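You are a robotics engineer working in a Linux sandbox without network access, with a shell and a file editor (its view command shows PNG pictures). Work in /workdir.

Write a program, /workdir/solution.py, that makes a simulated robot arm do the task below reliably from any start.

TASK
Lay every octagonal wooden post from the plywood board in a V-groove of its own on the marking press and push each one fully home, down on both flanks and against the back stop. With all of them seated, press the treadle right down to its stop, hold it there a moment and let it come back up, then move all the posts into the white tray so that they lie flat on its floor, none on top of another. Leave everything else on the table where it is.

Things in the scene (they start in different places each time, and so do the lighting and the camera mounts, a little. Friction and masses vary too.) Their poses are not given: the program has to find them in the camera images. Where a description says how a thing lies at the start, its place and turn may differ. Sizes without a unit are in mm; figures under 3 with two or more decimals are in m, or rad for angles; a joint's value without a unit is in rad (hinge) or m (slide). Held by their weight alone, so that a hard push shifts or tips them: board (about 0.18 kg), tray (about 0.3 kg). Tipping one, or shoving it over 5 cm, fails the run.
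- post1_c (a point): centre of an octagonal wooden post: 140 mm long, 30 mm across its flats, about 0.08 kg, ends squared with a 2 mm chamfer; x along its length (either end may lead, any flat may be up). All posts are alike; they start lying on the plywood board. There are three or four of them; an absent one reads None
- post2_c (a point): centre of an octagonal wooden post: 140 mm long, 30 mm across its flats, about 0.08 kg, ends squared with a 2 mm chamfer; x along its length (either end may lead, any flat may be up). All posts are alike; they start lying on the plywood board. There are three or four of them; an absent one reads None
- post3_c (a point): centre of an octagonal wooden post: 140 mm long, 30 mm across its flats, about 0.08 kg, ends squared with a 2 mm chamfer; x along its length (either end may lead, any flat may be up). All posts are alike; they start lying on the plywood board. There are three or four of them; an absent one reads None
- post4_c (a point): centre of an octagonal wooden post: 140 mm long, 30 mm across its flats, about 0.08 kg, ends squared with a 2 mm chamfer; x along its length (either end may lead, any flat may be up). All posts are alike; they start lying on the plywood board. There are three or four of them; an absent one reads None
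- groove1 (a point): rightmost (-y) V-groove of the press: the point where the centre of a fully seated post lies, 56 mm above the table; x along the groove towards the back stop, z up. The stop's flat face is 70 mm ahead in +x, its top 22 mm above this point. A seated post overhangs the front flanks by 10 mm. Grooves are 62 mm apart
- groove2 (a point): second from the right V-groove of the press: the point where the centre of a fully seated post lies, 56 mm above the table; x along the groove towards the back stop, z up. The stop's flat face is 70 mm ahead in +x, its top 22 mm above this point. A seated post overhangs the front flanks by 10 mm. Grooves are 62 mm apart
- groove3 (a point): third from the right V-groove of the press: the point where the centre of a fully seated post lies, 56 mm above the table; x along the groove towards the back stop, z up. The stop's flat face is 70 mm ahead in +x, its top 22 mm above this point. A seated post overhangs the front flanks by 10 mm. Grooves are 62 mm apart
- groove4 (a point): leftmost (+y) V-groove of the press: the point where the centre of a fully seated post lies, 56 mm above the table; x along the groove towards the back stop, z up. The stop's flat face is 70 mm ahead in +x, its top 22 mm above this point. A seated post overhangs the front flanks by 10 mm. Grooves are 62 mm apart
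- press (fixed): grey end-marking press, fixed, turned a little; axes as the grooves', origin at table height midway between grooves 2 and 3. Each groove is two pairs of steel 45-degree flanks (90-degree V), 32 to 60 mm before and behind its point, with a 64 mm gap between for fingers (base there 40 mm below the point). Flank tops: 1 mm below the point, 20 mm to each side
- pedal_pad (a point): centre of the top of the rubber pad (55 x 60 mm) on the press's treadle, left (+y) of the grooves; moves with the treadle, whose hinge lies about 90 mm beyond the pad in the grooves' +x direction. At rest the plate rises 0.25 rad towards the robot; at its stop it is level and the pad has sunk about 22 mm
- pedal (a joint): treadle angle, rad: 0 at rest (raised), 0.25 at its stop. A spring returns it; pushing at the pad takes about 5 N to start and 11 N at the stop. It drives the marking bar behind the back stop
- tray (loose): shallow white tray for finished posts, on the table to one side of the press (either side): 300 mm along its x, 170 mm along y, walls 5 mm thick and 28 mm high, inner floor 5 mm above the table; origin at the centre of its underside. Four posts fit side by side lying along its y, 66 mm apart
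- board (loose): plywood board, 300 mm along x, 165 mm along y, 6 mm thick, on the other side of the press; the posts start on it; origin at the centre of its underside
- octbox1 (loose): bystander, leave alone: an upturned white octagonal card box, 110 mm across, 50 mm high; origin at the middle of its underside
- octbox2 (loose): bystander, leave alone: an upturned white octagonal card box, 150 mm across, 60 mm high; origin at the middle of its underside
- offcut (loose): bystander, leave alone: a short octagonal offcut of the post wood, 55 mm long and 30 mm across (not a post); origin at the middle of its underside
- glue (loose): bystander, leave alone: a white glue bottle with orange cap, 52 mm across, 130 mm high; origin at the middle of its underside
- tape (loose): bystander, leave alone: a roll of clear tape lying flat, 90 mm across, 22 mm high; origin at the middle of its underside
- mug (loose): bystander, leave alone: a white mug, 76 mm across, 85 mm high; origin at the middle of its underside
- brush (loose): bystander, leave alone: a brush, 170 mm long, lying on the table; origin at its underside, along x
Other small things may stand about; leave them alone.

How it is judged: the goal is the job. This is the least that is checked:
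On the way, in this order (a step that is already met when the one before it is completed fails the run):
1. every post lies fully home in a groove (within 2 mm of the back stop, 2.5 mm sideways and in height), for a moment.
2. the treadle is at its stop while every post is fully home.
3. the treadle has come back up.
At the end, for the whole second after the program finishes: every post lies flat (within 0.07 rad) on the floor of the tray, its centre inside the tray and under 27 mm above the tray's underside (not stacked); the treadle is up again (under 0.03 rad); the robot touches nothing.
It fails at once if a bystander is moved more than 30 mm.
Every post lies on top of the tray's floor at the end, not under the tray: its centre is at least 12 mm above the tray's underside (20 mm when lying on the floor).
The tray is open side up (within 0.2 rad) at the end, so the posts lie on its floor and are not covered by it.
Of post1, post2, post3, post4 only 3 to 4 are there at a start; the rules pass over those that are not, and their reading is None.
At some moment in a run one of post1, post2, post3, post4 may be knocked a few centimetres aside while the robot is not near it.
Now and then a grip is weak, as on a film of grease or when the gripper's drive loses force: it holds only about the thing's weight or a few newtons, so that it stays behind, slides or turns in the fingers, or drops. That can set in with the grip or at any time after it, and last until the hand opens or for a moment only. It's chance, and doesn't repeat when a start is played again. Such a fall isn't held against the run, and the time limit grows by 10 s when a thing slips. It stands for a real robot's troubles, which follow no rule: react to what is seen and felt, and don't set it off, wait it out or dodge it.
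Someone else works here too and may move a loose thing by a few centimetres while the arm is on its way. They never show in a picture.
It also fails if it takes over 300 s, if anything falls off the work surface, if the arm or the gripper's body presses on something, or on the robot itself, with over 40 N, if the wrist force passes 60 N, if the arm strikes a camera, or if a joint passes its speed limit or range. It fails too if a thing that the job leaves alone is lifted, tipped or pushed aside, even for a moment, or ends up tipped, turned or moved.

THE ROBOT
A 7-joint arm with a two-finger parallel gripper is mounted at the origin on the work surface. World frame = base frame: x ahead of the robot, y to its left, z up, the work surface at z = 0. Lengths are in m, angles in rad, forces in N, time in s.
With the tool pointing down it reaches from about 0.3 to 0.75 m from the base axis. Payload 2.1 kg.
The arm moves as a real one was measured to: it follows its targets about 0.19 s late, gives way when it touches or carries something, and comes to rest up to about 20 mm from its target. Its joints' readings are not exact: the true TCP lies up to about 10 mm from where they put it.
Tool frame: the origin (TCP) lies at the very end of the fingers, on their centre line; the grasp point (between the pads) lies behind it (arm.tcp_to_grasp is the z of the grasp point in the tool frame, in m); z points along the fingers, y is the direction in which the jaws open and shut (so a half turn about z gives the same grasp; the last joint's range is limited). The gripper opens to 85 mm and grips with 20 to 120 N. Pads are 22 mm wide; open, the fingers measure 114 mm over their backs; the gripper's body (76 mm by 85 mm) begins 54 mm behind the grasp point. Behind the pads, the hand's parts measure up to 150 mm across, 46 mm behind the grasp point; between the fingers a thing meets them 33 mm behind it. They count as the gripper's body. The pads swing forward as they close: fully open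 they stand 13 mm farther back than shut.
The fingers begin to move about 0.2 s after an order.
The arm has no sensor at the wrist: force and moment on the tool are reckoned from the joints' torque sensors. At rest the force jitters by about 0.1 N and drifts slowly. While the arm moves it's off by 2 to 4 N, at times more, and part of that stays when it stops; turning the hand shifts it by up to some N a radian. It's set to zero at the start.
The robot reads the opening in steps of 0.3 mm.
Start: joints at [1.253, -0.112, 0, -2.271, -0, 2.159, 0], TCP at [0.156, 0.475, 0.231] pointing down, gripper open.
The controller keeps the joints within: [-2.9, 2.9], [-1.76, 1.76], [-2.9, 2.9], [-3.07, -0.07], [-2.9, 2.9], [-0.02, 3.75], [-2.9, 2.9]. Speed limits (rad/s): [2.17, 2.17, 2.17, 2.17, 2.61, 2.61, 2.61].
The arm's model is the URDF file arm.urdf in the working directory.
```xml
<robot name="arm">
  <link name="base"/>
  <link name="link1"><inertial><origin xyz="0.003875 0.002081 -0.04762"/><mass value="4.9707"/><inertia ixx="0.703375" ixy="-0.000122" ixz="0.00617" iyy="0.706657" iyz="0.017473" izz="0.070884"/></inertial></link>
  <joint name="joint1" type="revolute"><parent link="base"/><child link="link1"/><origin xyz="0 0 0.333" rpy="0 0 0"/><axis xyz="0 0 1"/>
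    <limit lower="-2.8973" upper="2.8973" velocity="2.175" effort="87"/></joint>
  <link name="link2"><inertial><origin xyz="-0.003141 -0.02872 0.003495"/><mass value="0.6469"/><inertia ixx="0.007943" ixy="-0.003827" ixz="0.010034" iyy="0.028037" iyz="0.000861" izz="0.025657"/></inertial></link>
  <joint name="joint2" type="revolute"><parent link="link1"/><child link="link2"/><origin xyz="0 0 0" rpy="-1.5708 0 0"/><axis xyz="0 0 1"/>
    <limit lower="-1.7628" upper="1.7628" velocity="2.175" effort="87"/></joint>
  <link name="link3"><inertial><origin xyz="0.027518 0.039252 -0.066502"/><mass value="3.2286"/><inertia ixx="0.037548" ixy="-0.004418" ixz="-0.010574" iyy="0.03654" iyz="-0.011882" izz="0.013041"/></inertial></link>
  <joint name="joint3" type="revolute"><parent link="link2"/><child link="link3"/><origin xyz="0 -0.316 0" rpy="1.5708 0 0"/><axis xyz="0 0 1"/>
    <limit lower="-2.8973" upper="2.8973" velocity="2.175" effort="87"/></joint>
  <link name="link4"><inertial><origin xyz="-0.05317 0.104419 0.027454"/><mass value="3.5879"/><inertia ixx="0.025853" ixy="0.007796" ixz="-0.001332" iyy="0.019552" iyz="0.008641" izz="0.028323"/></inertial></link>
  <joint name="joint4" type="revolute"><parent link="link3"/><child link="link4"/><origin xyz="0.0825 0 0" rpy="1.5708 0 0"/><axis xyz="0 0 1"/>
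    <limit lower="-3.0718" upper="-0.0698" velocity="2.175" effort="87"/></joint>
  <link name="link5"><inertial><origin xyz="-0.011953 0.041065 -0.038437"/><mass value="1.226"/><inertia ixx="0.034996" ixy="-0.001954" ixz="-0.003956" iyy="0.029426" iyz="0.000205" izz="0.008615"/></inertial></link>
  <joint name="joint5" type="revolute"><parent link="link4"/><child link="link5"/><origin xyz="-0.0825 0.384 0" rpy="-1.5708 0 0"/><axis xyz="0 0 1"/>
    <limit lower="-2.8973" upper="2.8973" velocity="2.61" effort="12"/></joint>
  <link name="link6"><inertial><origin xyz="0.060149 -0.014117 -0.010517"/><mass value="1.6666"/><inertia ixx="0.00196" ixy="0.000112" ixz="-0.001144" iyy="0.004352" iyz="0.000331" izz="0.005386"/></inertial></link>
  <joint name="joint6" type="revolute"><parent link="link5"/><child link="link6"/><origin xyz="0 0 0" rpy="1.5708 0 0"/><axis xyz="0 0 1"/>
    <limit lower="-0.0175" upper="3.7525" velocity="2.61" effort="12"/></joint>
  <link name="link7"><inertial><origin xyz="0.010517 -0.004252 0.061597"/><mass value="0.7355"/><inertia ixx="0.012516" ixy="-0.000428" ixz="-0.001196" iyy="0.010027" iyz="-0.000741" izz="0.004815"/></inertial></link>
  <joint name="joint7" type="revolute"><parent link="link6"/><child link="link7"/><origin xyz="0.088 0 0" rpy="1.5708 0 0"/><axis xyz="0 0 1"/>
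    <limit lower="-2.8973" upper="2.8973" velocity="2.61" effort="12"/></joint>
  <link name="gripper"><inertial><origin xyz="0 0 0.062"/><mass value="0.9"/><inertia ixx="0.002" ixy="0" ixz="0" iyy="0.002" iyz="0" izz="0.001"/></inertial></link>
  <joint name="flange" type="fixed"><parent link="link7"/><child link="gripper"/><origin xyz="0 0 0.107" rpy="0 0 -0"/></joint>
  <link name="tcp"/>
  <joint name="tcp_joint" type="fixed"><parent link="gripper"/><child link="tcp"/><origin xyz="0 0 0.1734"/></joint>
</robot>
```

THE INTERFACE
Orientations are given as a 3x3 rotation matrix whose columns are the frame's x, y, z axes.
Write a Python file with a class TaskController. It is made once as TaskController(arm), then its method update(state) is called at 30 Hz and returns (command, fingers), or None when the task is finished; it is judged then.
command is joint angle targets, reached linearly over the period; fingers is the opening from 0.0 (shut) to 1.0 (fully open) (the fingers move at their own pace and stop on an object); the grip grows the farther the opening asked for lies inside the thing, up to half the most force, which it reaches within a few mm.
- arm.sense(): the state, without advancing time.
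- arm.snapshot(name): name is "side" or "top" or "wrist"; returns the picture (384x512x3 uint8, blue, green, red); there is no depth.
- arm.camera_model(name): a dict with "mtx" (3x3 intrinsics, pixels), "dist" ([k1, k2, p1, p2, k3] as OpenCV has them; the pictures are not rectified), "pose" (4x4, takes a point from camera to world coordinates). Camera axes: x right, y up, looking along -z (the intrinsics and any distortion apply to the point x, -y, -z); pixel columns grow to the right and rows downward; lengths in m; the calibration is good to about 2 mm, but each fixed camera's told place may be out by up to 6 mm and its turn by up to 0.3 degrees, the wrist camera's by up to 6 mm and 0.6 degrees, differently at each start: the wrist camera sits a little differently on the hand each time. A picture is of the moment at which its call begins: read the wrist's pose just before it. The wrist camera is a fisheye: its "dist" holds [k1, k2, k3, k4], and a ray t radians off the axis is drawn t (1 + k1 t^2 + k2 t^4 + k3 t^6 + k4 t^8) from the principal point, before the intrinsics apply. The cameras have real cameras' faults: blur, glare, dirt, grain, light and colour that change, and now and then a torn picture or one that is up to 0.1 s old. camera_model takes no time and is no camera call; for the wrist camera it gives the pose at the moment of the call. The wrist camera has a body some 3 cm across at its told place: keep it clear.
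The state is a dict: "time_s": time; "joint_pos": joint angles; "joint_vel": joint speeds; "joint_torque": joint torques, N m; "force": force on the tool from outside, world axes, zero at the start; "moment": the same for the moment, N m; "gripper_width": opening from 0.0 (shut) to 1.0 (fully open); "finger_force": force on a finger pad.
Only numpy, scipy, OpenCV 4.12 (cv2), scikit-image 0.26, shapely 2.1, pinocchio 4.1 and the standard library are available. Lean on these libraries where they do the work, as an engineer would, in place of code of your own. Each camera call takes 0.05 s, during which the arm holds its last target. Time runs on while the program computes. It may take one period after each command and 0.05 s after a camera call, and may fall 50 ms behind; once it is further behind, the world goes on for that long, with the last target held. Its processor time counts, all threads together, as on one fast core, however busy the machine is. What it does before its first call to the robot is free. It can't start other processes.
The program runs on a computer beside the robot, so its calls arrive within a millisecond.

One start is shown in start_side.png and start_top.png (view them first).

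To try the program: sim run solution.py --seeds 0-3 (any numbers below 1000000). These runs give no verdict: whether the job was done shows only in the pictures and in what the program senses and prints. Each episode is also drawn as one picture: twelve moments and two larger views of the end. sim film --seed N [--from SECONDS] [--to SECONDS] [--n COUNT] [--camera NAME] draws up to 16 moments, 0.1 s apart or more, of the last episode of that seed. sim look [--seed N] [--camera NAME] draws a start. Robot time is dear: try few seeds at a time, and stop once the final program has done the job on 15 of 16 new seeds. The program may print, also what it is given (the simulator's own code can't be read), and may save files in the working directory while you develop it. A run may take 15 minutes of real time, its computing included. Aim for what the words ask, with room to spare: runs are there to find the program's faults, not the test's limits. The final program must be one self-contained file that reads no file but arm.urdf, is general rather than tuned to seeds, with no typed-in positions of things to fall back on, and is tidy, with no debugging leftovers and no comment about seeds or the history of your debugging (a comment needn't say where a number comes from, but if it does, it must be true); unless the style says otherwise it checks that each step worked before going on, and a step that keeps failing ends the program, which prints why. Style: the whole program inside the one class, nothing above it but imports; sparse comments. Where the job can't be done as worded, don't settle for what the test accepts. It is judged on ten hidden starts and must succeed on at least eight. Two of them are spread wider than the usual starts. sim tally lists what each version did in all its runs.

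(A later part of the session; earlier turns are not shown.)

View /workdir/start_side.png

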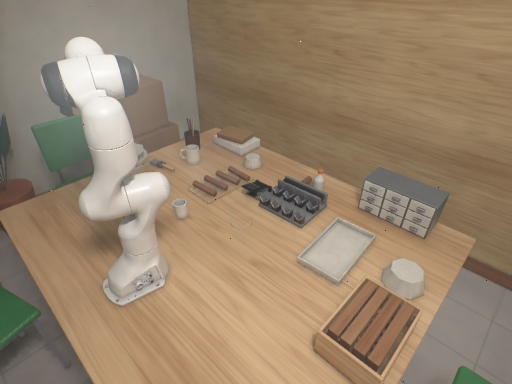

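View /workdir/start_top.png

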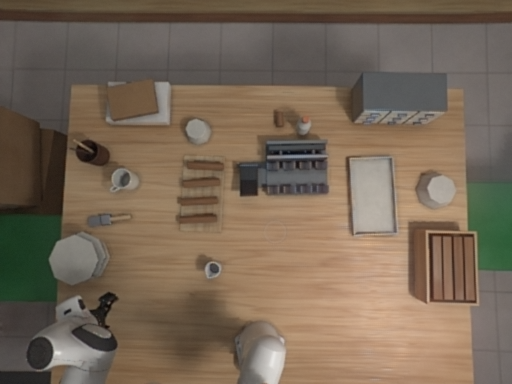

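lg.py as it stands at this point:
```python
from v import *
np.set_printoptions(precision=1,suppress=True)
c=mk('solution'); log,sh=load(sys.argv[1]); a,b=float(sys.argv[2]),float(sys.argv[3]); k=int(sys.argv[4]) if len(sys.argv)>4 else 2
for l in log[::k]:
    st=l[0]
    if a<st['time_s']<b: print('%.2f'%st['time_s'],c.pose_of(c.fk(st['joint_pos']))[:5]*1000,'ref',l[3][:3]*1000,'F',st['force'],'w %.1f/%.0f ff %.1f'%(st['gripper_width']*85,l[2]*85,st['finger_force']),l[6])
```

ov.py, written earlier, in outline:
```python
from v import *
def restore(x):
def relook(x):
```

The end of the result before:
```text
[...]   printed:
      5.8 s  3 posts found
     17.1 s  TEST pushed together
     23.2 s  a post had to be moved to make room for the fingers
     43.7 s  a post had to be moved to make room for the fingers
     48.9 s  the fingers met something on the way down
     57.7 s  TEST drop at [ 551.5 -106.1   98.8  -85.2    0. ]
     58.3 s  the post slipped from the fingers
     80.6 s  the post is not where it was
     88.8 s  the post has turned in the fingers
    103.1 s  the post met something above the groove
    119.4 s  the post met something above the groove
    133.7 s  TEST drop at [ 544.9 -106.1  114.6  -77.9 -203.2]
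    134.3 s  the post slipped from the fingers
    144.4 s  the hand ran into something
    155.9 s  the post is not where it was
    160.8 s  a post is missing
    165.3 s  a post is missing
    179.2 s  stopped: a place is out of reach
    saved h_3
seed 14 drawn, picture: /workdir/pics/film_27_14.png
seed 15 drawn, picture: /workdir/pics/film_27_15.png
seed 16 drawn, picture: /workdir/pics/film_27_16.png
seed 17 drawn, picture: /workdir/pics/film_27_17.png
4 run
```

```bash
cd /workdir; cut -c1-100 d/h_0.txt; awk '$1<60' d/h_1.txt | cut -c1-100 ; python3 lg.py h_0 40 41.2 2; python3 - <<'E'
from ov import *
ims=[]
for n,ts in (('h_0',(20,23,39)),('h_1',(22,24,42)),('h_3',(45,47,59,82,85,100))):
    sh=load(n)[1]
    for t in ts:
        i=[i for i,x in enumerate(sh) if x['t']>t and x['kind']=='look'][0]; ims+=panel(sh[i],i,red=False,z=1.6)
sheet(ims,3)
E
```

View /workdir/m.png

```text
  3.3 mount [ 3.  -4.6  6.3]
  5.9 look#3 at [  487.   -437.5   170.  -1570.8     0. ] press [ 564.4 -102.4    1.3 -167.7    0.6 
  5.9       loose [ 384.7 -402.9   22.5 1487.4    0.3] q 1.00
  5.9       loose [ 526.9 -401.4   22.6 1573.4    0.3] q 0.99
  5.9       loose [ 596.5 -407.    22.3 1474.6    0.2] q 0.91
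  5.9 SAY 3 posts found
 17.3 SAY TEST pushed together
 19.7 look#4 at [  384.7  -402.9    58.5 -1654.2     0. ] press [ 564.4 -102.4    1.3 -167.7    0.6 
 19.7 SAY the post is not where it was
 21.5 look#5 at [  384.7  -452.9   170.  -1570.8     0. ] press [ 564.4 -102.4    1.3 -167.7    0.6 
 21.5       loose [ 550.3 -408.7   22.2 1512.8    0. ] q 0.93
 21.5       loose [ 477.3 -406.5   43.3 1605.  -478.9] q 0.63
 23.8 look#6 at [  477.2  -402.2   107.3 -1536.6   400. ] press [ 564.4 -102.4    1.3 -167.7    0.6 
 23.8       loose [ 547.8 -403.7   21.9 1497.3    1.6]
 23.8       loose [ 490.5 -407.    43.1 1535.1 -478.4]
 25.2 SAY the fingers met something on the way down
 27.0 look#7 at [  489.7  -452.8   170.  -1570.8     0. ] press [ 564.4 -102.4    1.3 -167.7    0.6 
 27.0       loose [ 551.4 -405.3   22.5 1505.9    0.2] q 1.00
 27.0       loose [ 491.4 -402.9   23.6 1494.2   -0.1] q 0.91
 29.5 look#8 at [  552.   -405.4    58.5 -1635.7     0. ] press [ 564.4 -102.4    1.3 -167.7    0.6 
 29.5       loose [ 489.9 -398.9   23.6 1500.6   -0.2]
 29.5       loose [ 550.  -400.7   23.3 1505.5    0.5]
 30.5 SAY the fingers met something on the way down
 32.3 look#9 at [  553.6  -439.6   170.  -1570.8     0. ] press [ 564.4 -102.4    1.3 -167.7    0.6 
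 32.3       loose [ 551.7 -403.6   24.1 1502.3    0.2] q 1.00
 32.3       loose [ 490.  -400.9   22.6 1493.5    0.3] q 0.92
 34.7 look#10 at [  489.8  -400.9    58.6 -1648.1     0. ] press [ 564.4 -102.4    1.3 -167.7    0.6
 34.7       loose [ 551.9 -402.8   23.3 1497.7    3.5]
 34.7       loose [ 489.2 -400.6   22.2 1499.     1. ]
 35.6 SAY the fingers met something on the way down
 37.4 look#11 at [  493.8  -439.6   170.  -1570.8     0. ] press [ 564.4 -102.4    1.3 -167.7    0.6
 37.4       loose [ 555.5 -406.2   22.1 1498.     0.5] q 1.00
 37.4       loose [ 490.1 -403.    22.5 1503.4    0.3] q 0.97
 39.9 look#12 at [  556.4  -394.3    58.1 -1643.6     0. ] press [ 564.4 -102.4    1.3 -167.7    0.6
 39.9       loose [ 490.6 -400.5   22.7 1458.2   -0.7]
 39.9       loose [ 553.8 -402.7   22.6 1496.9    1.2]
 40.9 SAY the fingers met something on the way down
 41.0 SAY stopped: the hand ran into something
  2.8 mount [-1.   2.1  3.8]
  5.4 look#3 at [ 410.   462.   170.  1570.8    0. ] press [ 483.7   19.     1.4 -133.3    1.1   -1.
  5.4       loose [ 419.1  410.8   22.7 1593.3   -0.2] q 1.00
  5.4       loose [ 492.   406.8   22.9 1591.6    0. ] q 0.99
  5.4       loose [ 349.3  407.2   21.3 1455.3   -0. ] q 0.99
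  5.4 SAY 3 posts found
 15.0 SAY TEST pushed together
 16.8 look#4 at [ 419.1  410.8   58.7 1593.3    0. ] press [ 483.7   19.     1.4 -133.3    1.1   -1.
 16.8       loose [ 412.3  411.6   22.2 1552.2   -1. ]
 17.4 rake [ 412.5  423.6   11.2 1552.2   -0. ] -0.010278220968075728 -1
 21.1 SAY a post had to be moved to make room for the fingers
 22.9 look#5 at [ 440.3  471.   170.  1570.8    0. ] press [ 483.7   19.     1.4 -133.3    1.1   -1.
 22.9       loose [ 422.   410.6   23.  1555.2   -0.1] q 1.00
 22.9       loose [ 381.5  407.1   21.6 1556.3   -0. ] q 0.99
 22.9       loose [ 454.9  408.3   22.  1552.4   -0.1] q 0.98
 25.4 look#6 at [ 376.7  407.2   57.6 1556.3    0. ] press [ 483.7   19.     1.4 -133.3    1.1   -1.
 25.4       loose [ 425.7  410.    23.  1564.9   -0.8]
 25.4       loose [ 454.5  407.6   22.1 1557.    -0.2]
 25.4       loose [ 383.4  406.4   22.  1552.9   -1.3]
 26.4 SAY the fingers met something on the way down
 28.2 look#7 at [ 378.6  444.1  170.  1570.8    0. ] press [ 483.7   19.     1.4 -133.3    1.1   -1.
 28.2       loose [ 383.2  405.9   23.  1546.3   -0.1] q 1.00
 28.2       loose [ 428.4  410.9   23.7 1568.     0. ] q 0.85
 28.2       loose [ 454.2  404.8   29.3 1710.  -329.9] q 0.71
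 30.5 look#8 at [ 378.8  394.    82.3 1546.3    0. ] press [ 483.7   19.     1.4 -133.3    1.1   -1.
 30.5       loose [ 429.6  413.4   23.8 1572.3    0. ]
 30.5       loose [ 453.3  406.6   29.2 1786.1 -329.6]
 30.5       loose [ 383.5  406.5   22.6 1555.5    2.5]
 36.5 look#10 at [ 440.1  -68.8   97.  -134.2    0. ] press [ 486.3   16.4    0.5 -130.7   -1.2    1
 42.3 look#11 at [ 457.2  411.1   88.3 1786.1 -329.6] press [ 486.3   16.4    0.5 -130.7   -1.2    1
 42.3       loose [ 428.3  415.2   23.1 1670.6    1.4]
 42.3       loose [ 460.5  410.    21.  1647.5  -18.1]
 43.9 SAY the fingers met something on the way down
 45.6 look#12 at [ 464.   472.9  170.  1570.8    0. ] press [ 486.3   16.4    0.5 -130.7   -1.2    1
 45.6       loose [ 428.5  415.2   21.9 1664.5   -0.1] q 0.98
 45.6       loose [ 462.8  409.4   22.  1665.3   -0. ] q 0.97
 48.0 look#13 at [ 467.5  409.8   58.  1665.3    0. ] press [ 486.3   16.4    0.5 -130.7   -1.2    1
 48.0       loose [ 428.7  417.7   21.8 1668.6   -1.2]
 48.0       loose [ 462.9  410.4   22.1 1665.6   -0.6]
 49.0 SAY the fingers met something on the way down
 50.7 look#14 at [ 466.1  473.3  170.  1570.8    0. ] press [ 486.3   16.4    0.5 -130.7   -1.2    1
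 50.7       loose [ 466.7  410.2   22.6 1665.    -0.2] q 0.94
 50.7       loose [ 434.   417.6   21.8 1661.9   -0. ] q 0.90
 53.2 look#15 at [ 429.3  417.2   57.8 1661.9    0. ] press [ 486.3   16.4    0.5 -130.7   -1.2    1
 53.2       loose [ 469.2  409.8   22.5 1640.4   -4.3]
 53.2       loose [ 435.   418.1   21.  1662.5    0.8]
 53.6 rake [ 433.9  430.    10.  1662.5    0. ] -0.00887937416550671 1
 57.4 SAY a post had to be moved to make room for the fingers
 59.2 look#16 at [ 399.7  474.7  170.  1570.8    0. ] press [ 486.3   16.4    0.5 -130.7   -1.2    1
 59.2       loose [ 406.4  415.1   21.6 1717.4   -0.1] q 1.00
 59.2       loose [ 468.1  409.1   21.5 1657.     0.1] q 0.99
40.11 [  556.6  -394.     57.9 -1643.8     0.8] ref [ 556.  -396.4   58.2] F [-1.4 -2.5  2.2] w 54.9/52 ff 0.0 [0. 0. 0.]
40.17 [  556.6  -394.     57.9 -1643.8     0.8] ref [ 555.1 -401.3   58.3] F [-1.2 -2.3  2.3] w 54.9/52 ff 0.0 [0. 0. 0.]
40.24 [  556.2  -395.3    57.9 -1645.1     0.5] ref [ 554.1 -407.6   58.4] F [-0.5 -0.3  0.9] w 54.9/52 ff 0.0 [0. 0. 0.]
40.31 [  555.5  -399.8    58.1 -1645.1    -0.1] ref [ 553.2 -412.5   58.5] F [-1.1 -2.4  0.3] w 52.2/52 ff 0.0 [0. 0. 0.]
40.38 [  554.4  -405.8    58.4 -1645.2    -0.2] ref [ 552.9 -414.5   58.6] F [-0.5 -2.2  1.7] w 51.9/52 ff 0.0 [0. 0. 0.]
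40.44 [  553.4  -411.     58.7 -1645.4    -0.2] ref [ 552.9 -414.6   58.5] F [-1.8 -2.6  1. ] w 51.9/52 ff 0.0 [0. 0. 0.]
40.51 [  553.   -413.6    58.9 -1645.6    -0.1] ref [ 552.9 -414.6   57.5] F [-2.2 -2.9  0.7] w 51.9/52 ff 0.0 [0. 0. 0.]
40.58 [  552.9  -414.4    58.7 -1645.8    -0.1] ref [ 552.9 -414.6   54.3] F [-1.6 -2.4  1.9] w 51.9/52 ff 0.0 [0. 0. 0.]
40.64 [  552.6  -414.6    57.6 -1645.8     0.6] ref [ 552.9 -414.6   48.7] F [-2.1 -2.1  1.8] w 51.9/52 ff 0.0 [0. 0. 0.]
40.71 [  552.3  -414.7    54.5 -1645.9     0.9] ref [ 552.9 -414.6   41.3] F [-0.5 -2.8  2.9] w 51.9/52 ff 0.0 [0. 0. 0.]
40.77 [  552.2  -414.8    49.2 -1646.      0.8] ref [ 552.9 -414.6   33. ] F [-1.2 -3.3  3.2] w 51.9/52 ff 0.0 [0. 0. 0.]
40.84 [  552.3  -414.9    42.1 -1646.      0.6] ref [ 552.9 -414.6   25. ] F [-0.5 -1.7  2.8] w 51.9/52 ff 0.0 [0. 0. 0.]
40.91 [  553.4  -415.7    38.8 -1645.2    -1. ] ref [ 552.3 -414.9   38.7] F [ 0.4 -3.5  4.3] w 51.9/52 ff 0.0 [0. 0. 0.]
40.98 [  554.7  -416.5    39.3 -1645.1    -2.9] ref [ 552.3 -414.9   41.6] F [ 0.9 -1.9  0.3] w 51.9/52 ff 0.4 [0. 0. 0.]
```

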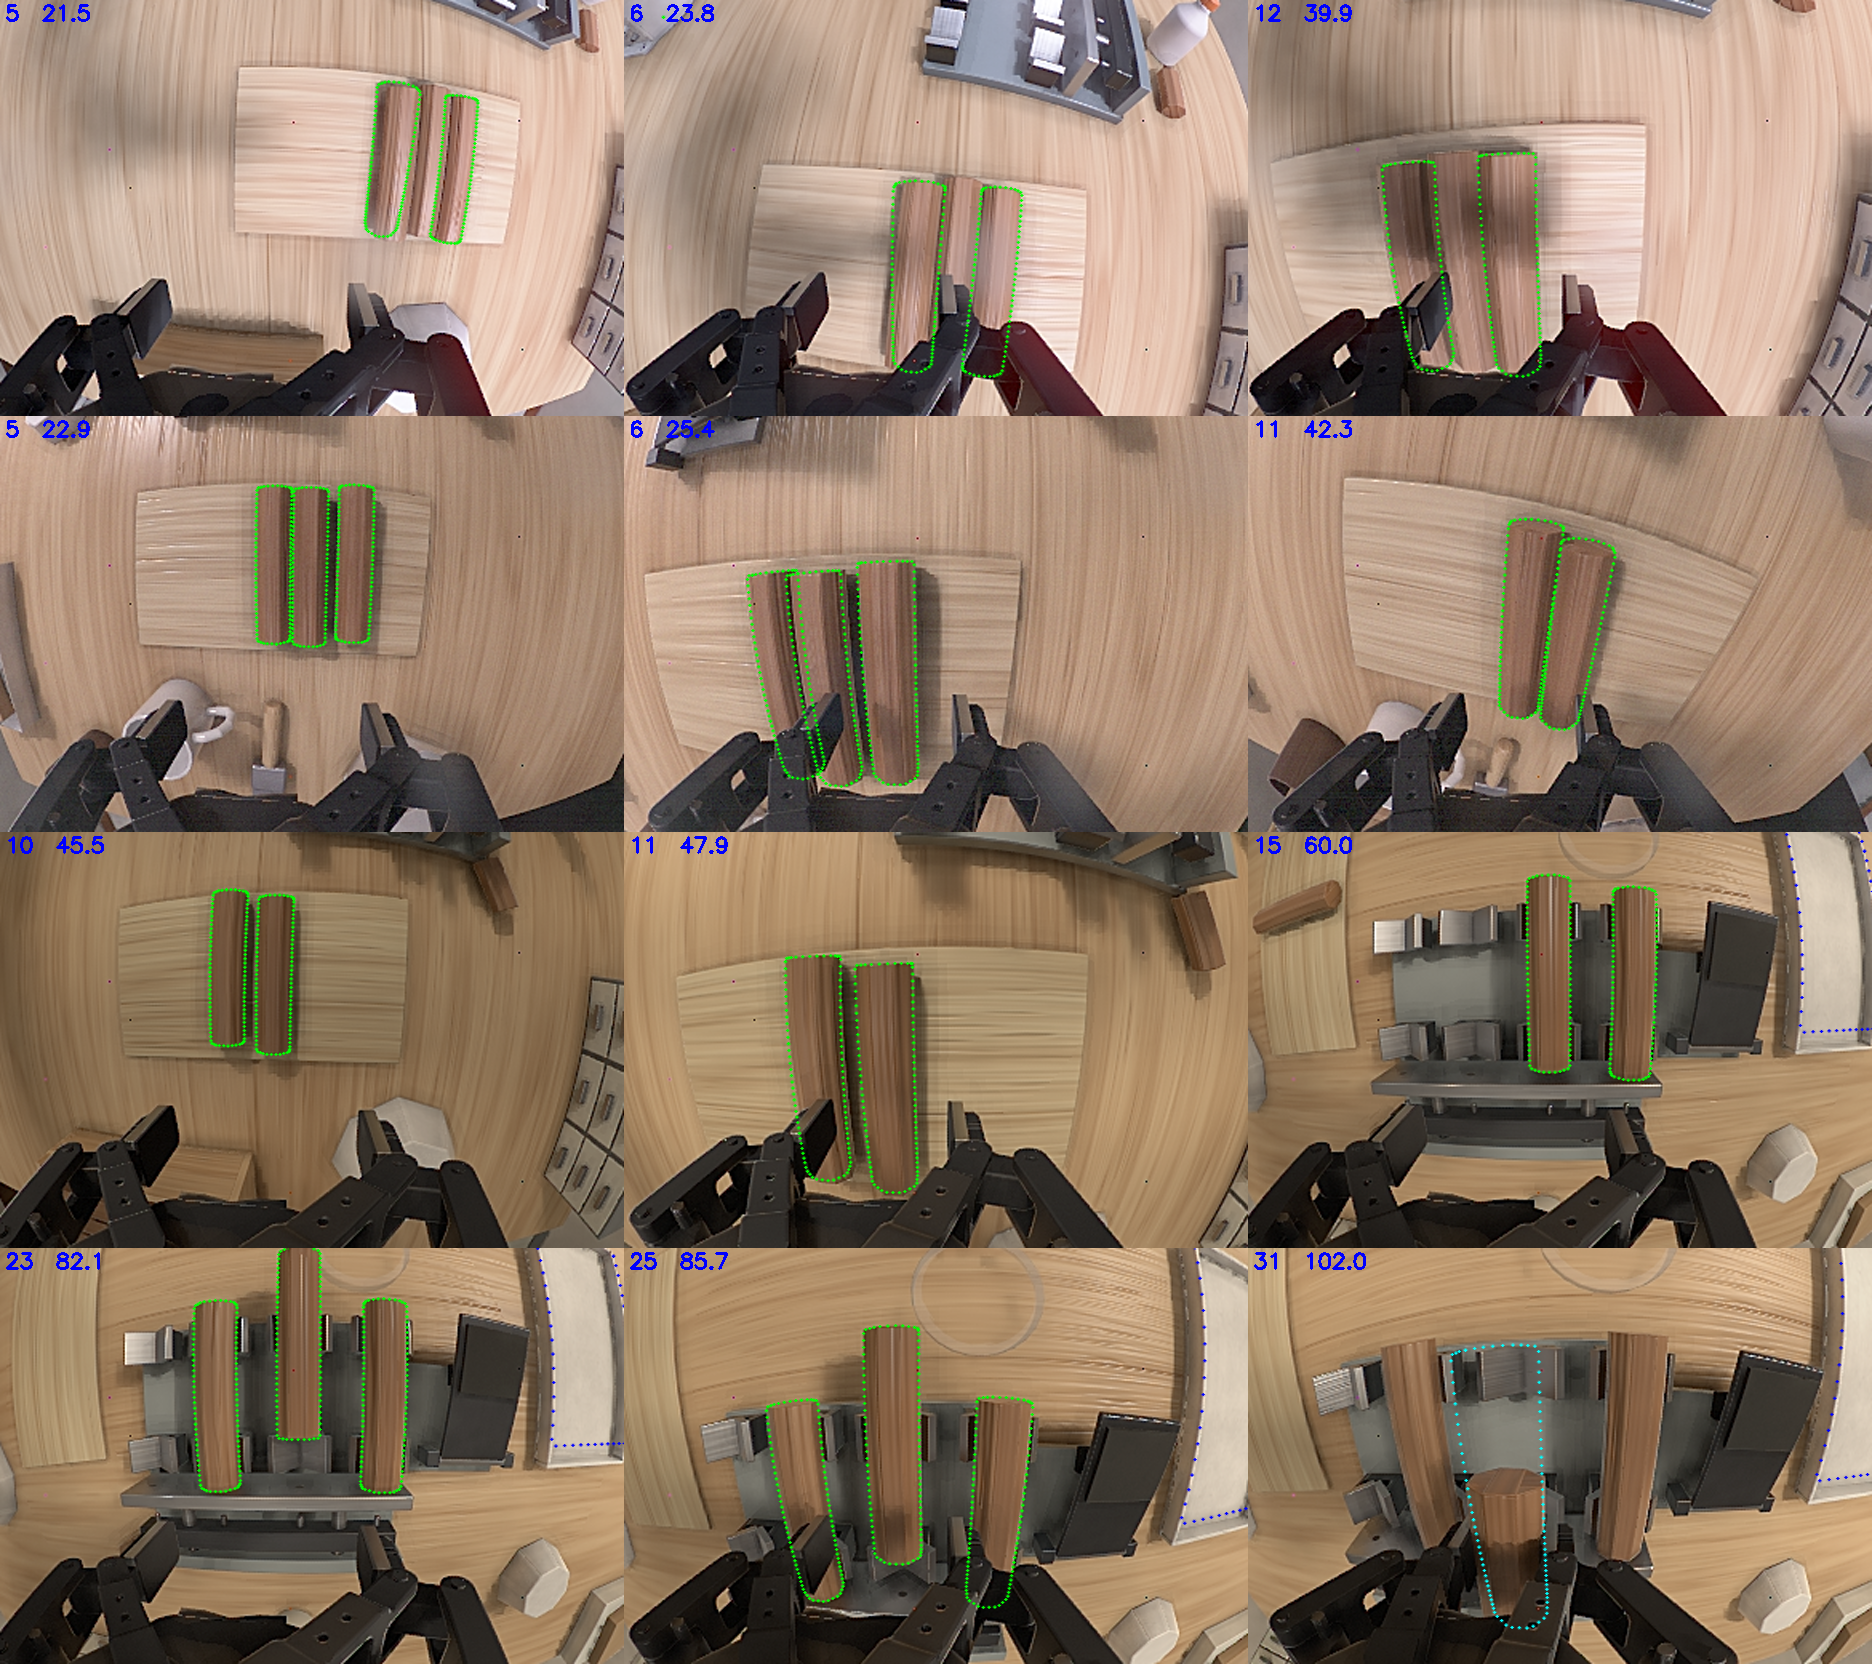

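```bash
cd /workdir; awk '$1>78' d/h_3.txt | sed 's/press \[.*grip/grip/' | cut -c1-130; awk '$1>17 && $1<82' d/h_2.txt | sed 's/press \[.*grip/grip/'| cut -c1-130
```

View /workdir/pics/film_27_17.png

```text
 78.3 look#21 at [ 591.4 -120.2  151.8  -76.4    0. ] grip  known 3
 78.3       groove [-0.5  0.   0.  -2.2 -0.2] q 1.15
 78.3       groove [-0.1  1.4  0.   0.8 -0. ] q 1.14
 78.3       loose [ 493.  -100.7   65.3 3076.5  150.4] q 0.83
 80.6 look#22 at [ 506.5 -101.6  111.9  -65.1 -150.4] grip  known 3
 80.6       groove [ 0.8 -0.1  0.   1.7  0.1]
 80.6       groove [ 1.2  0.4 -0.   1.  -0.1]
 80.6 SAY the post is not where it was
 82.1 look#23 at [ 590.4 -121.9  153.   -74.8    0. ] grip  known 3
 82.1       groove [-0.5 -0.2 -0.  -3.2 -0.2] q 1.15
 82.1       groove [-0.1  1.1  0.   3.6 -0.2] q 1.15
 82.1       loose [ 493.3 -101.3   60.2 3066.5   60.8] q 0.86
 83.5 look#24 at [ 591.5 -120.2  151.8  -75.9    0. ] grip  known 3
 83.5       groove [-0.4 -0.1  0.  -0.7 -0.2] q 1.15
 83.5       groove [-0.1  1.3  0.  -0.3 -0. ] q 1.15
 83.5       loose [ 493.2 -101.1   61.7 3071.5   86.1] q 0.84
 85.7 look#25 at [ 519.9 -103.   103.7  -70.1  -86.1] grip  known 3
 85.7       groove [ 0.7 -0.4  0.  -0.5 -0. ]
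 85.7       groove [ 0.6  0.5 -0.   1.7 -0.1]
 85.7       loose [ 492.3 -104.    55.  3073.    77.7]
 88.8 SAY the post has turned in the fingers
 93.4 look#27 at [ 590.5 -121.9  152.5  -75.7    0. ] grip  known 2
 93.4       groove [-0.4 -0.1 -0.  -2.6 -0.2] q 1.15
 93.4       groove [-0.   1.2  0.   0.2 -0.1] q 1.14
 93.4       loose [ 493.2 -101.1   62.8 3073.   114.5] q 0.84
 94.8 look#28 at [ 591.4 -120.3  151.8  -76.     0. ] grip  known 3
 94.8       groove [-0.5 -0.   0.  -2.6 -0.2] q 1.15
 94.8       groove [-0.2  1.3  0.   0.7 -0.1] q 1.15
 94.8       loose [ 493.3 -100.8   64.9 3074.8  139. ] q 0.86
 97.1 look#29 at [ 520.5 -102.6  110.6  -66.8 -139. ] grip  known 3
 97.1       groove [ 0.7 -0.4  0.  -1.5 -0.1]
 97.1       groove [ 0.7  0.6 -0.   0.5 -0. ]
 97.1       loose [ 493.1 -103.8   55.8 3072.1   69.1]
102.0 look#31 at [ 550.3 -106.4  106.   -77.  -218.8] grip [-13.1  -0.6   8.2   3.3 218.6] known 2
103.1 SAY the post met something above the groove
108.6 look#32 at [ 591.2 -120.6  153.   -75.5    0. ] grip  known 2
108.6       groove [-0.5 -0.1  0.  -2.3 -0.2] q 1.15
108.6       groove [-0.2  1.2  0.   0.9 -0.1] q 1.15
108.6       loose [ 492.6 -100.9   63.2 3073.8  115.3] q 0.83
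110.0 look#33 at [ 591.4 -120.1  151.8  -76.6    0. ] grip  known 3
110.0       groove [-0.5 -0.   0.  -1.9 -0.2] q 1.15
110.0       groove [-0.1  1.3  0.   1.4 -0. ] q 1.15
110.0       loose [ 492.7 -100.7   65.2 3075.9  144.1] q 0.83
111.3 look#34 at [ 591.4 -120.2  151.8  -75.5    0. ] grip  known 3
111.3       groove [-0.4 -0.   0.  -2.5 -0.2] q 1.15
111.3       groove [-0.   1.2  0.   0.8 -0. ] q 1.15
111.3       loose [ 492.7 -100.7   65.1 3075.3  142.6] q 0.85
113.5 look#35 at [ 519.9 -102.5  111.1  -66.3 -142.6] grip  known 3
113.5       groove [ 0.5 -0.4  0.  -0.6  0. ]
113.5       groove [ 0.3  0.7 -0.   1.2 -0.1]
113.5       loose [ 492.5 -103.8   55.7 3073.    72.8]
118.3 look#37 at [ 550.7 -106.5  105.7  -75.7 -208.4] grip [-13.   -0.8   8.3   0.2 208.1] known 2
119.4 SAY the post met something above the groove
124.9 look#38 at [ 591.  -120.5  153.1  -73.7    0. ] grip  known 2
124.9       groove [-0.4 -0.2  0.  -1.2 -0.2] q 1.15
124.9       groove [-0.2  1.2  0.   1.  -0.1] q 1.15
124.9       loose [ 492.3 -101.    62.9 3074.7  110.6] q 0.84
126.3 look#39 at [ 591.3 -120.2  151.8  -76.2    0. ] grip  known 3
126.3       groove [-0.5 -0.1  0.  -1.9 -0.2] q 1.15
126.3       groove [-0.3  1.3  0.   0.8 -0. ] q 1.14
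126.3       loose [ 492.2 -100.7   65.3 3076.2  147.6] q 0.84
127.7 look#40 at [ 591.5 -120.2  151.7  -76.2    0. ] grip  known 3
127.7       groove [-0.5 -0.1  0.  -2.4 -0.2] q 1.15
127.7       groove [-0.2  1.3  0.   0.9 -0. ] q 1.15
127.7       loose [ 492.3 -100.7   65.1 3075.6  144.7] q 0.84
129.9 look#41 at [ 519.6 -102.5  111.2  -66.  -144.7] grip  known 3
129.9       groove [ 0.5 -0.4  0.1 -0.4  0. ]
129.9       groove [ 0.3  0.7 -0.   1.4 -0.1]
129.9       loose [ 492.2 -103.7   55.8 3072.4   71.5]
133.7 SAY TEST drop at [ 544.9 -106.1  114.6  -77.9 -203.2]
134.3 SAY the post slipped from the fingers
136.1 look#43 at [ 590.8 -121.7  152.7  -76.4    0. ] grip  known 2
136.1       groove [-0.5 -0.3 -0.  -2.4 -0.2] q 1.15
136.1       groove [-0.1  0.8  0.   3.7 -0.2] q 1.14
136.1       loose [ 549.2 -108.9   52.3 2364.8  298. ] q 0.79
137.6 look#44 at [ 591.5 -120.1  151.8  -75.8    0. ] grip  known 3
137.6       groove [-0.5 -0.3  0.  -0.9 -0.2] q 1.15
137.6       groove [-0.2  0.9  0.   1.4 -0.1] q 1.14
137.6       loose [ 545.2 -106.5   62.7 2338.8  524.8] q 0.82
141.6 look#45 at [ 557.2 -115.3  126.7 -802.8 -400. ] grip  known 3
141.6       groove [-0.3 -0.3  0.1 -3.7 -0.6]
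141.6       groove [-0.8 -0.6  0.   2.7 -0.1]
141.6       loose [ 548.3 -108.8   61.6 2354.6  469.1]
144.4 SAY the hand ran into something
150.4 look#46 at [ 592.1 -120.3  152.9  -74.1    0. ] grip  known 2
150.4       groove [-0.9  0.7 -0.   1.6 -0.1] q 1.14
150.4       groove [-0.5 -0.2  0.  -1.5 -0.2] q 1.09
150.4       loose [ 546.9 -131.6   51.6 1984.6 -228.6] q 0.71
152.0 look#47 at [ 591.5 -120.   151.8  -76.6    0. ] grip  known 3
152.0       groove [-1.   0.9  0.   1.2 -0.1] q 1.14
152.0       groove [-0.5 -0.4  0.  -1.1 -0.2] q 1.07
152.0       loose [ 541.6 -117.9   65.7 1997.3  414.1] q 0.71
155.9 look#48 at [  545.1  -121.    129.7 -1144.3  -400. ] grip  known 3
155.9       groove [-1.7 -0.7  0.  -2.6 -0.3]
155.9       groove [-0.5 -0.2  0.  -2.1 -0.4]
155.9 SAY the post is not where it was
159.2 look#49 at [ 592.6 -121.2  152.6  -75.7    0. ] grip  known 3
159.2       groove [-0.8  1.  -0.   0.9 -0.1] q 1.14
159.2       groove [-0.5 -0.2  0.  -1.8 -0.2] q 1.09
160.8 look#50 at [ 591.5 -120.1  151.5  -75.9    0. ] grip  known 2
160.8       groove [-1.   1.   0.   1.6 -0.1] q 1.14
160.8       groove [-0.5 -0.3  0.  -2.8 -0.2] q 1.12
160.8       loose [ 541.5 -117.6   68.5 2002.6  443.3] q 0.71
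160.8 SAY a post is missing
162.1 look#51 at [ 591.5 -120.1  151.6  -76.4    0. ] grip  known 2
162.1       groove [-1.   1.   0.   1.1 -0.1] q 1.14
162.1       groove [-0.5 -0.3  0.  -1.1 -0.2] q 1.07
162.1       loose [ 546.8 -131.4   48.1 1979.4 -299.6] q 0.74
163.7 look#52 at [ 591.5 -119.9  151.7  -76.3    0. ] grip  known 3
163.7       groove [-0.9  1.1  0.   0.9 -0. ] q 1.15
163.7       groove [-0.6 -0.2  0.  -1.6 -0.2] q 1.07
163.7       loose [ 546.6 -131.5   47.6 1978.7 -307.3] q 0.72
165.3 look#53 at [ 591.5 -120.   151.7  -75.9    0. ] grip  known 2
165.3       groove [-1.   1.1  0.   1.  -0. ] q 1.15
165.3       groove [-0.5 -0.2  0.  -1.3 -0.2] q 1.07
165.3       loose [ 539.3 -113.    57.4 1989.3  512.4] q 0.75
165.3 SAY a post is missing
166.9 look#54 at [ 591.5 -120.1  151.6  -76.6    0. ] grip  known 2
166.9       groove [-1.   1.1  0.   1.5 -0.1] q 1.15
166.9       groove [-0.5 -0.2  0.  -1.2 -0.2] q 1.07
166.9       loose [ 541.4 -117.6   66.4 1999.4  427.5] q 0.76
168.4 look#55 at [ 591.5 -120.1  151.6  -76.8    0. ] grip  known 2
168.4       groove [-0.9  1.1  0.   1.1 -0.1] q 1.15
168.4       groove [-0.5 -0.3  0.  -1.4 -0.2] q 1.07
168.4       loose [ 541.4 -117.6   66.6 1997.6  434.4] q 0.72
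171.2 look#56 at [  431.   -440.5   170.  -1570.8     0. ] grip  known 2
174.8 look#57 at [ 440.   290.   170.  1570.8    0. ] grip  known 2
176.9 look#58 at [ 420.2 -135.4  170.    -0.4    0. ] grip  known 2
176.9       groove [-0.3  0.3  0.   1.7  0. ] q 1.13
179.2 look#59 at [  271.   -440.5   170.  -1570.8     0. ] grip  known 2
179.2 SAY stopped: a place is out of reach
 19.3 look#4 at [ 428.9  237.2   58.6 1612.     0. ] grip  known 4
 19.3       loose [ 501.4  222.8   23.  1607.8   -1.7]
 19.3       loose [ 440.4  244.8   22.6 1595.1   -0. ]
 20.2 SAY the fingers met something on the way down
 22.0 look#5 at [ 442.6  295.5  170.  1570.8    0. ] grip  known 4
 22.0       loose [ 505.5  223.9   22.1 1598.6    0.1] q 1.00
 22.0       loose [ 469.4  233.6   22.6 1600.8   -0.1] q 1.00
 22.0       loose [ 559.1  228.4   25.2 1548.    -0.2] q 0.88
 22.0       loose [ 591.1  235.8   23.5 1547.1    0.1] q 0.86
 24.8 look#6 at [ 642.9  235.5   59.4 1614.     0. ] grip  known 5
 24.8       loose [ 558.4  232.2   24.4 1570.2   -2. ]
 24.8       loose [ 592.9  240.3   23.  1544.7   -1.3]
 24.8 SAY the post is not where it was
 26.7 look#7 at [ 642.9  285.5  170.  1570.8    0. ] grip  known 5
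 26.7       loose [ 468.4  237.8   22.3 1602.    -0.2] q 1.00
 26.7       loose [ 503.4  227.5   18.7 1603.4   -0.1] q 0.99
 26.7       loose [ 591.6  239.9   23.  1551.2   -0.2] q 0.98
 26.7       loose [ 558.2  232.3   23.3 1553.1   -0.1] q 0.96
 29.6 look#8 at [ 463.6  237.7   58.3 1602.     0. ] grip  known 4
 29.6       loose [ 508.3  223.7   18.9 1594.3   -0.9]
 29.6       loose [ 559.7  228.1   22.7 1565.2   -1.3]
 29.6       loose [ 471.   233.5   22.4 1603.8   -2.8]
 30.1 rake [ 471.4  221.5   11.3 1603.8   -0. ] -0.004145875223278025 1
 33.9 SAY a post had to be moved to make room for the fingers
 35.7 look#9 at [ 439.6  270.1  170.  1570.8    0. ] grip  known 4
 35.7       loose [ 505.8  223.6   22.9 1599.4   -0. ] q 1.00
 35.7       loose [ 458.1  233.1   23.3 1602.5   -0.2] q 1.00
 35.7       loose [ 554.5  229.1   37.2 1463.3  171.7] q 0.83
 35.7       loose [ 592.   235.6   23.5 1550.4   -0.2] q 0.79
 38.0 look#10 at [ 454.6  232.9   59.3 1602.5    0. ] grip  known 4
 38.0       loose [ 506.4  223.7   23.2 1602.1   -3.3]
 38.0       loose [ 552.3  228.9   37.2 1425.2  168.9]
 38.0       loose [ 458.9  233.1   23.  1603.7   -0.2]
 42.8 SAY TEST drop at [ 609.6 -236.   114.4  -28.5    0. ]
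 43.3 SAY the post slipped from the fingers
 45.0 look#12 at [ 675.2 -142.1  152.3  -79.     0. ] grip  known 3
 45.0       groove [-6.7 -0.3 -0.  -1.3 -0.2] q 1.15
 48.3 look#13 at [ 551.6  227.1   85.  1425.2  168.9] grip  known 4
 48.3       loose [ 594.1  237.3   23.  1552.    -1.2]
 48.3       loose [ 510.1  225.1   23.2 1577.6   -3.3]
 48.3       loose [ 559.5  230.8   37.3 1527.4  166.7]
 48.9 rake [ 558.9  217.1   28.4 1527.4  166.7] -0.006528588848299802 1
 52.8 SAY a post had to be moved to make room for the fingers
 54.5 look#14 at [ 530.9  268.3  170.  1570.8    0. ] grip  known 4
 54.5       loose [ 508.6  225.2   24.1 1576.8   -0. ] q 0.99
 54.5       loose [ 592.2  237.4   23.5 1553.3   -0.3] q 0.99
 54.5       loose [ 558.3  230.7   37.5 1520.8  201.7] q 0.86
 56.8 look#15 at [ 555.5  174.7   87.6 1520.8  201.7] grip  known 4
 56.8       loose [ 512.   224.9   24.1 1572.6   -0. ]
 56.8       loose [ 596.   237.7   23.3 1545.9   -0.4]
 56.8       loose [ 561.1  227.1   37.3 1536.1  200.3]
 58.6 SAY the jaws did not close on a post
 60.5 look#16 at [ 565.2  220.9  170.  1570.8    0. ] grip  known 3
 60.5       loose [ 510.   225.7   23.3 1577.2    0. ] q 1.00
 60.5       loose [ 560.3  230.8   23.3 1611.7    0.1] q 1.00
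 60.5       loose [ 595.8  239.2   22.8 1614.9   -0. ] q 1.00
 62.8 look#17 at [ 507.1  225.7   59.3 1577.2    0. ] grip  known 4
 62.8       loose [ 560.3  229.4   22.9 1608.9   -1.3]
 62.8       loose [ 596.   238.5   22.3 1632.    -1.9]
 62.8       loose [ 509.7  224.4   23.  1577.3   -0.5]
 68.3 look#19 at [ 593.2 -186.5  101.9  -75.5   -0. ] grip [ 12.1  -1.1   7.2  -4.1 -19.7] known 3
 75.1 look#20 at [ 555.5  229.2   58.9 1608.9    0. ] grip  known 4
 75.1       loose [ 596.2  239.3   21.8 1608.7   -3.5]
 75.1       loose [ 560.6  230.7   22.5 1613.8   -1.8]
 75.5 rake [ 560.   242.6   11.5 1613.8   -0. ] -0.005365915031135455 1
 79.3 SAY a post had to be moved to make room for the fingers
 81.1 look#21 at [ 528.5  291.   170.  1570.8    0. ] grip  known 4
 81.1       loose [ 547.2  229.8   23.2 1611.4   -0. ] q 1.00
 81.1       loose [ 593.7  238.3   23.4 1616.    -0.1] q 1.00
```

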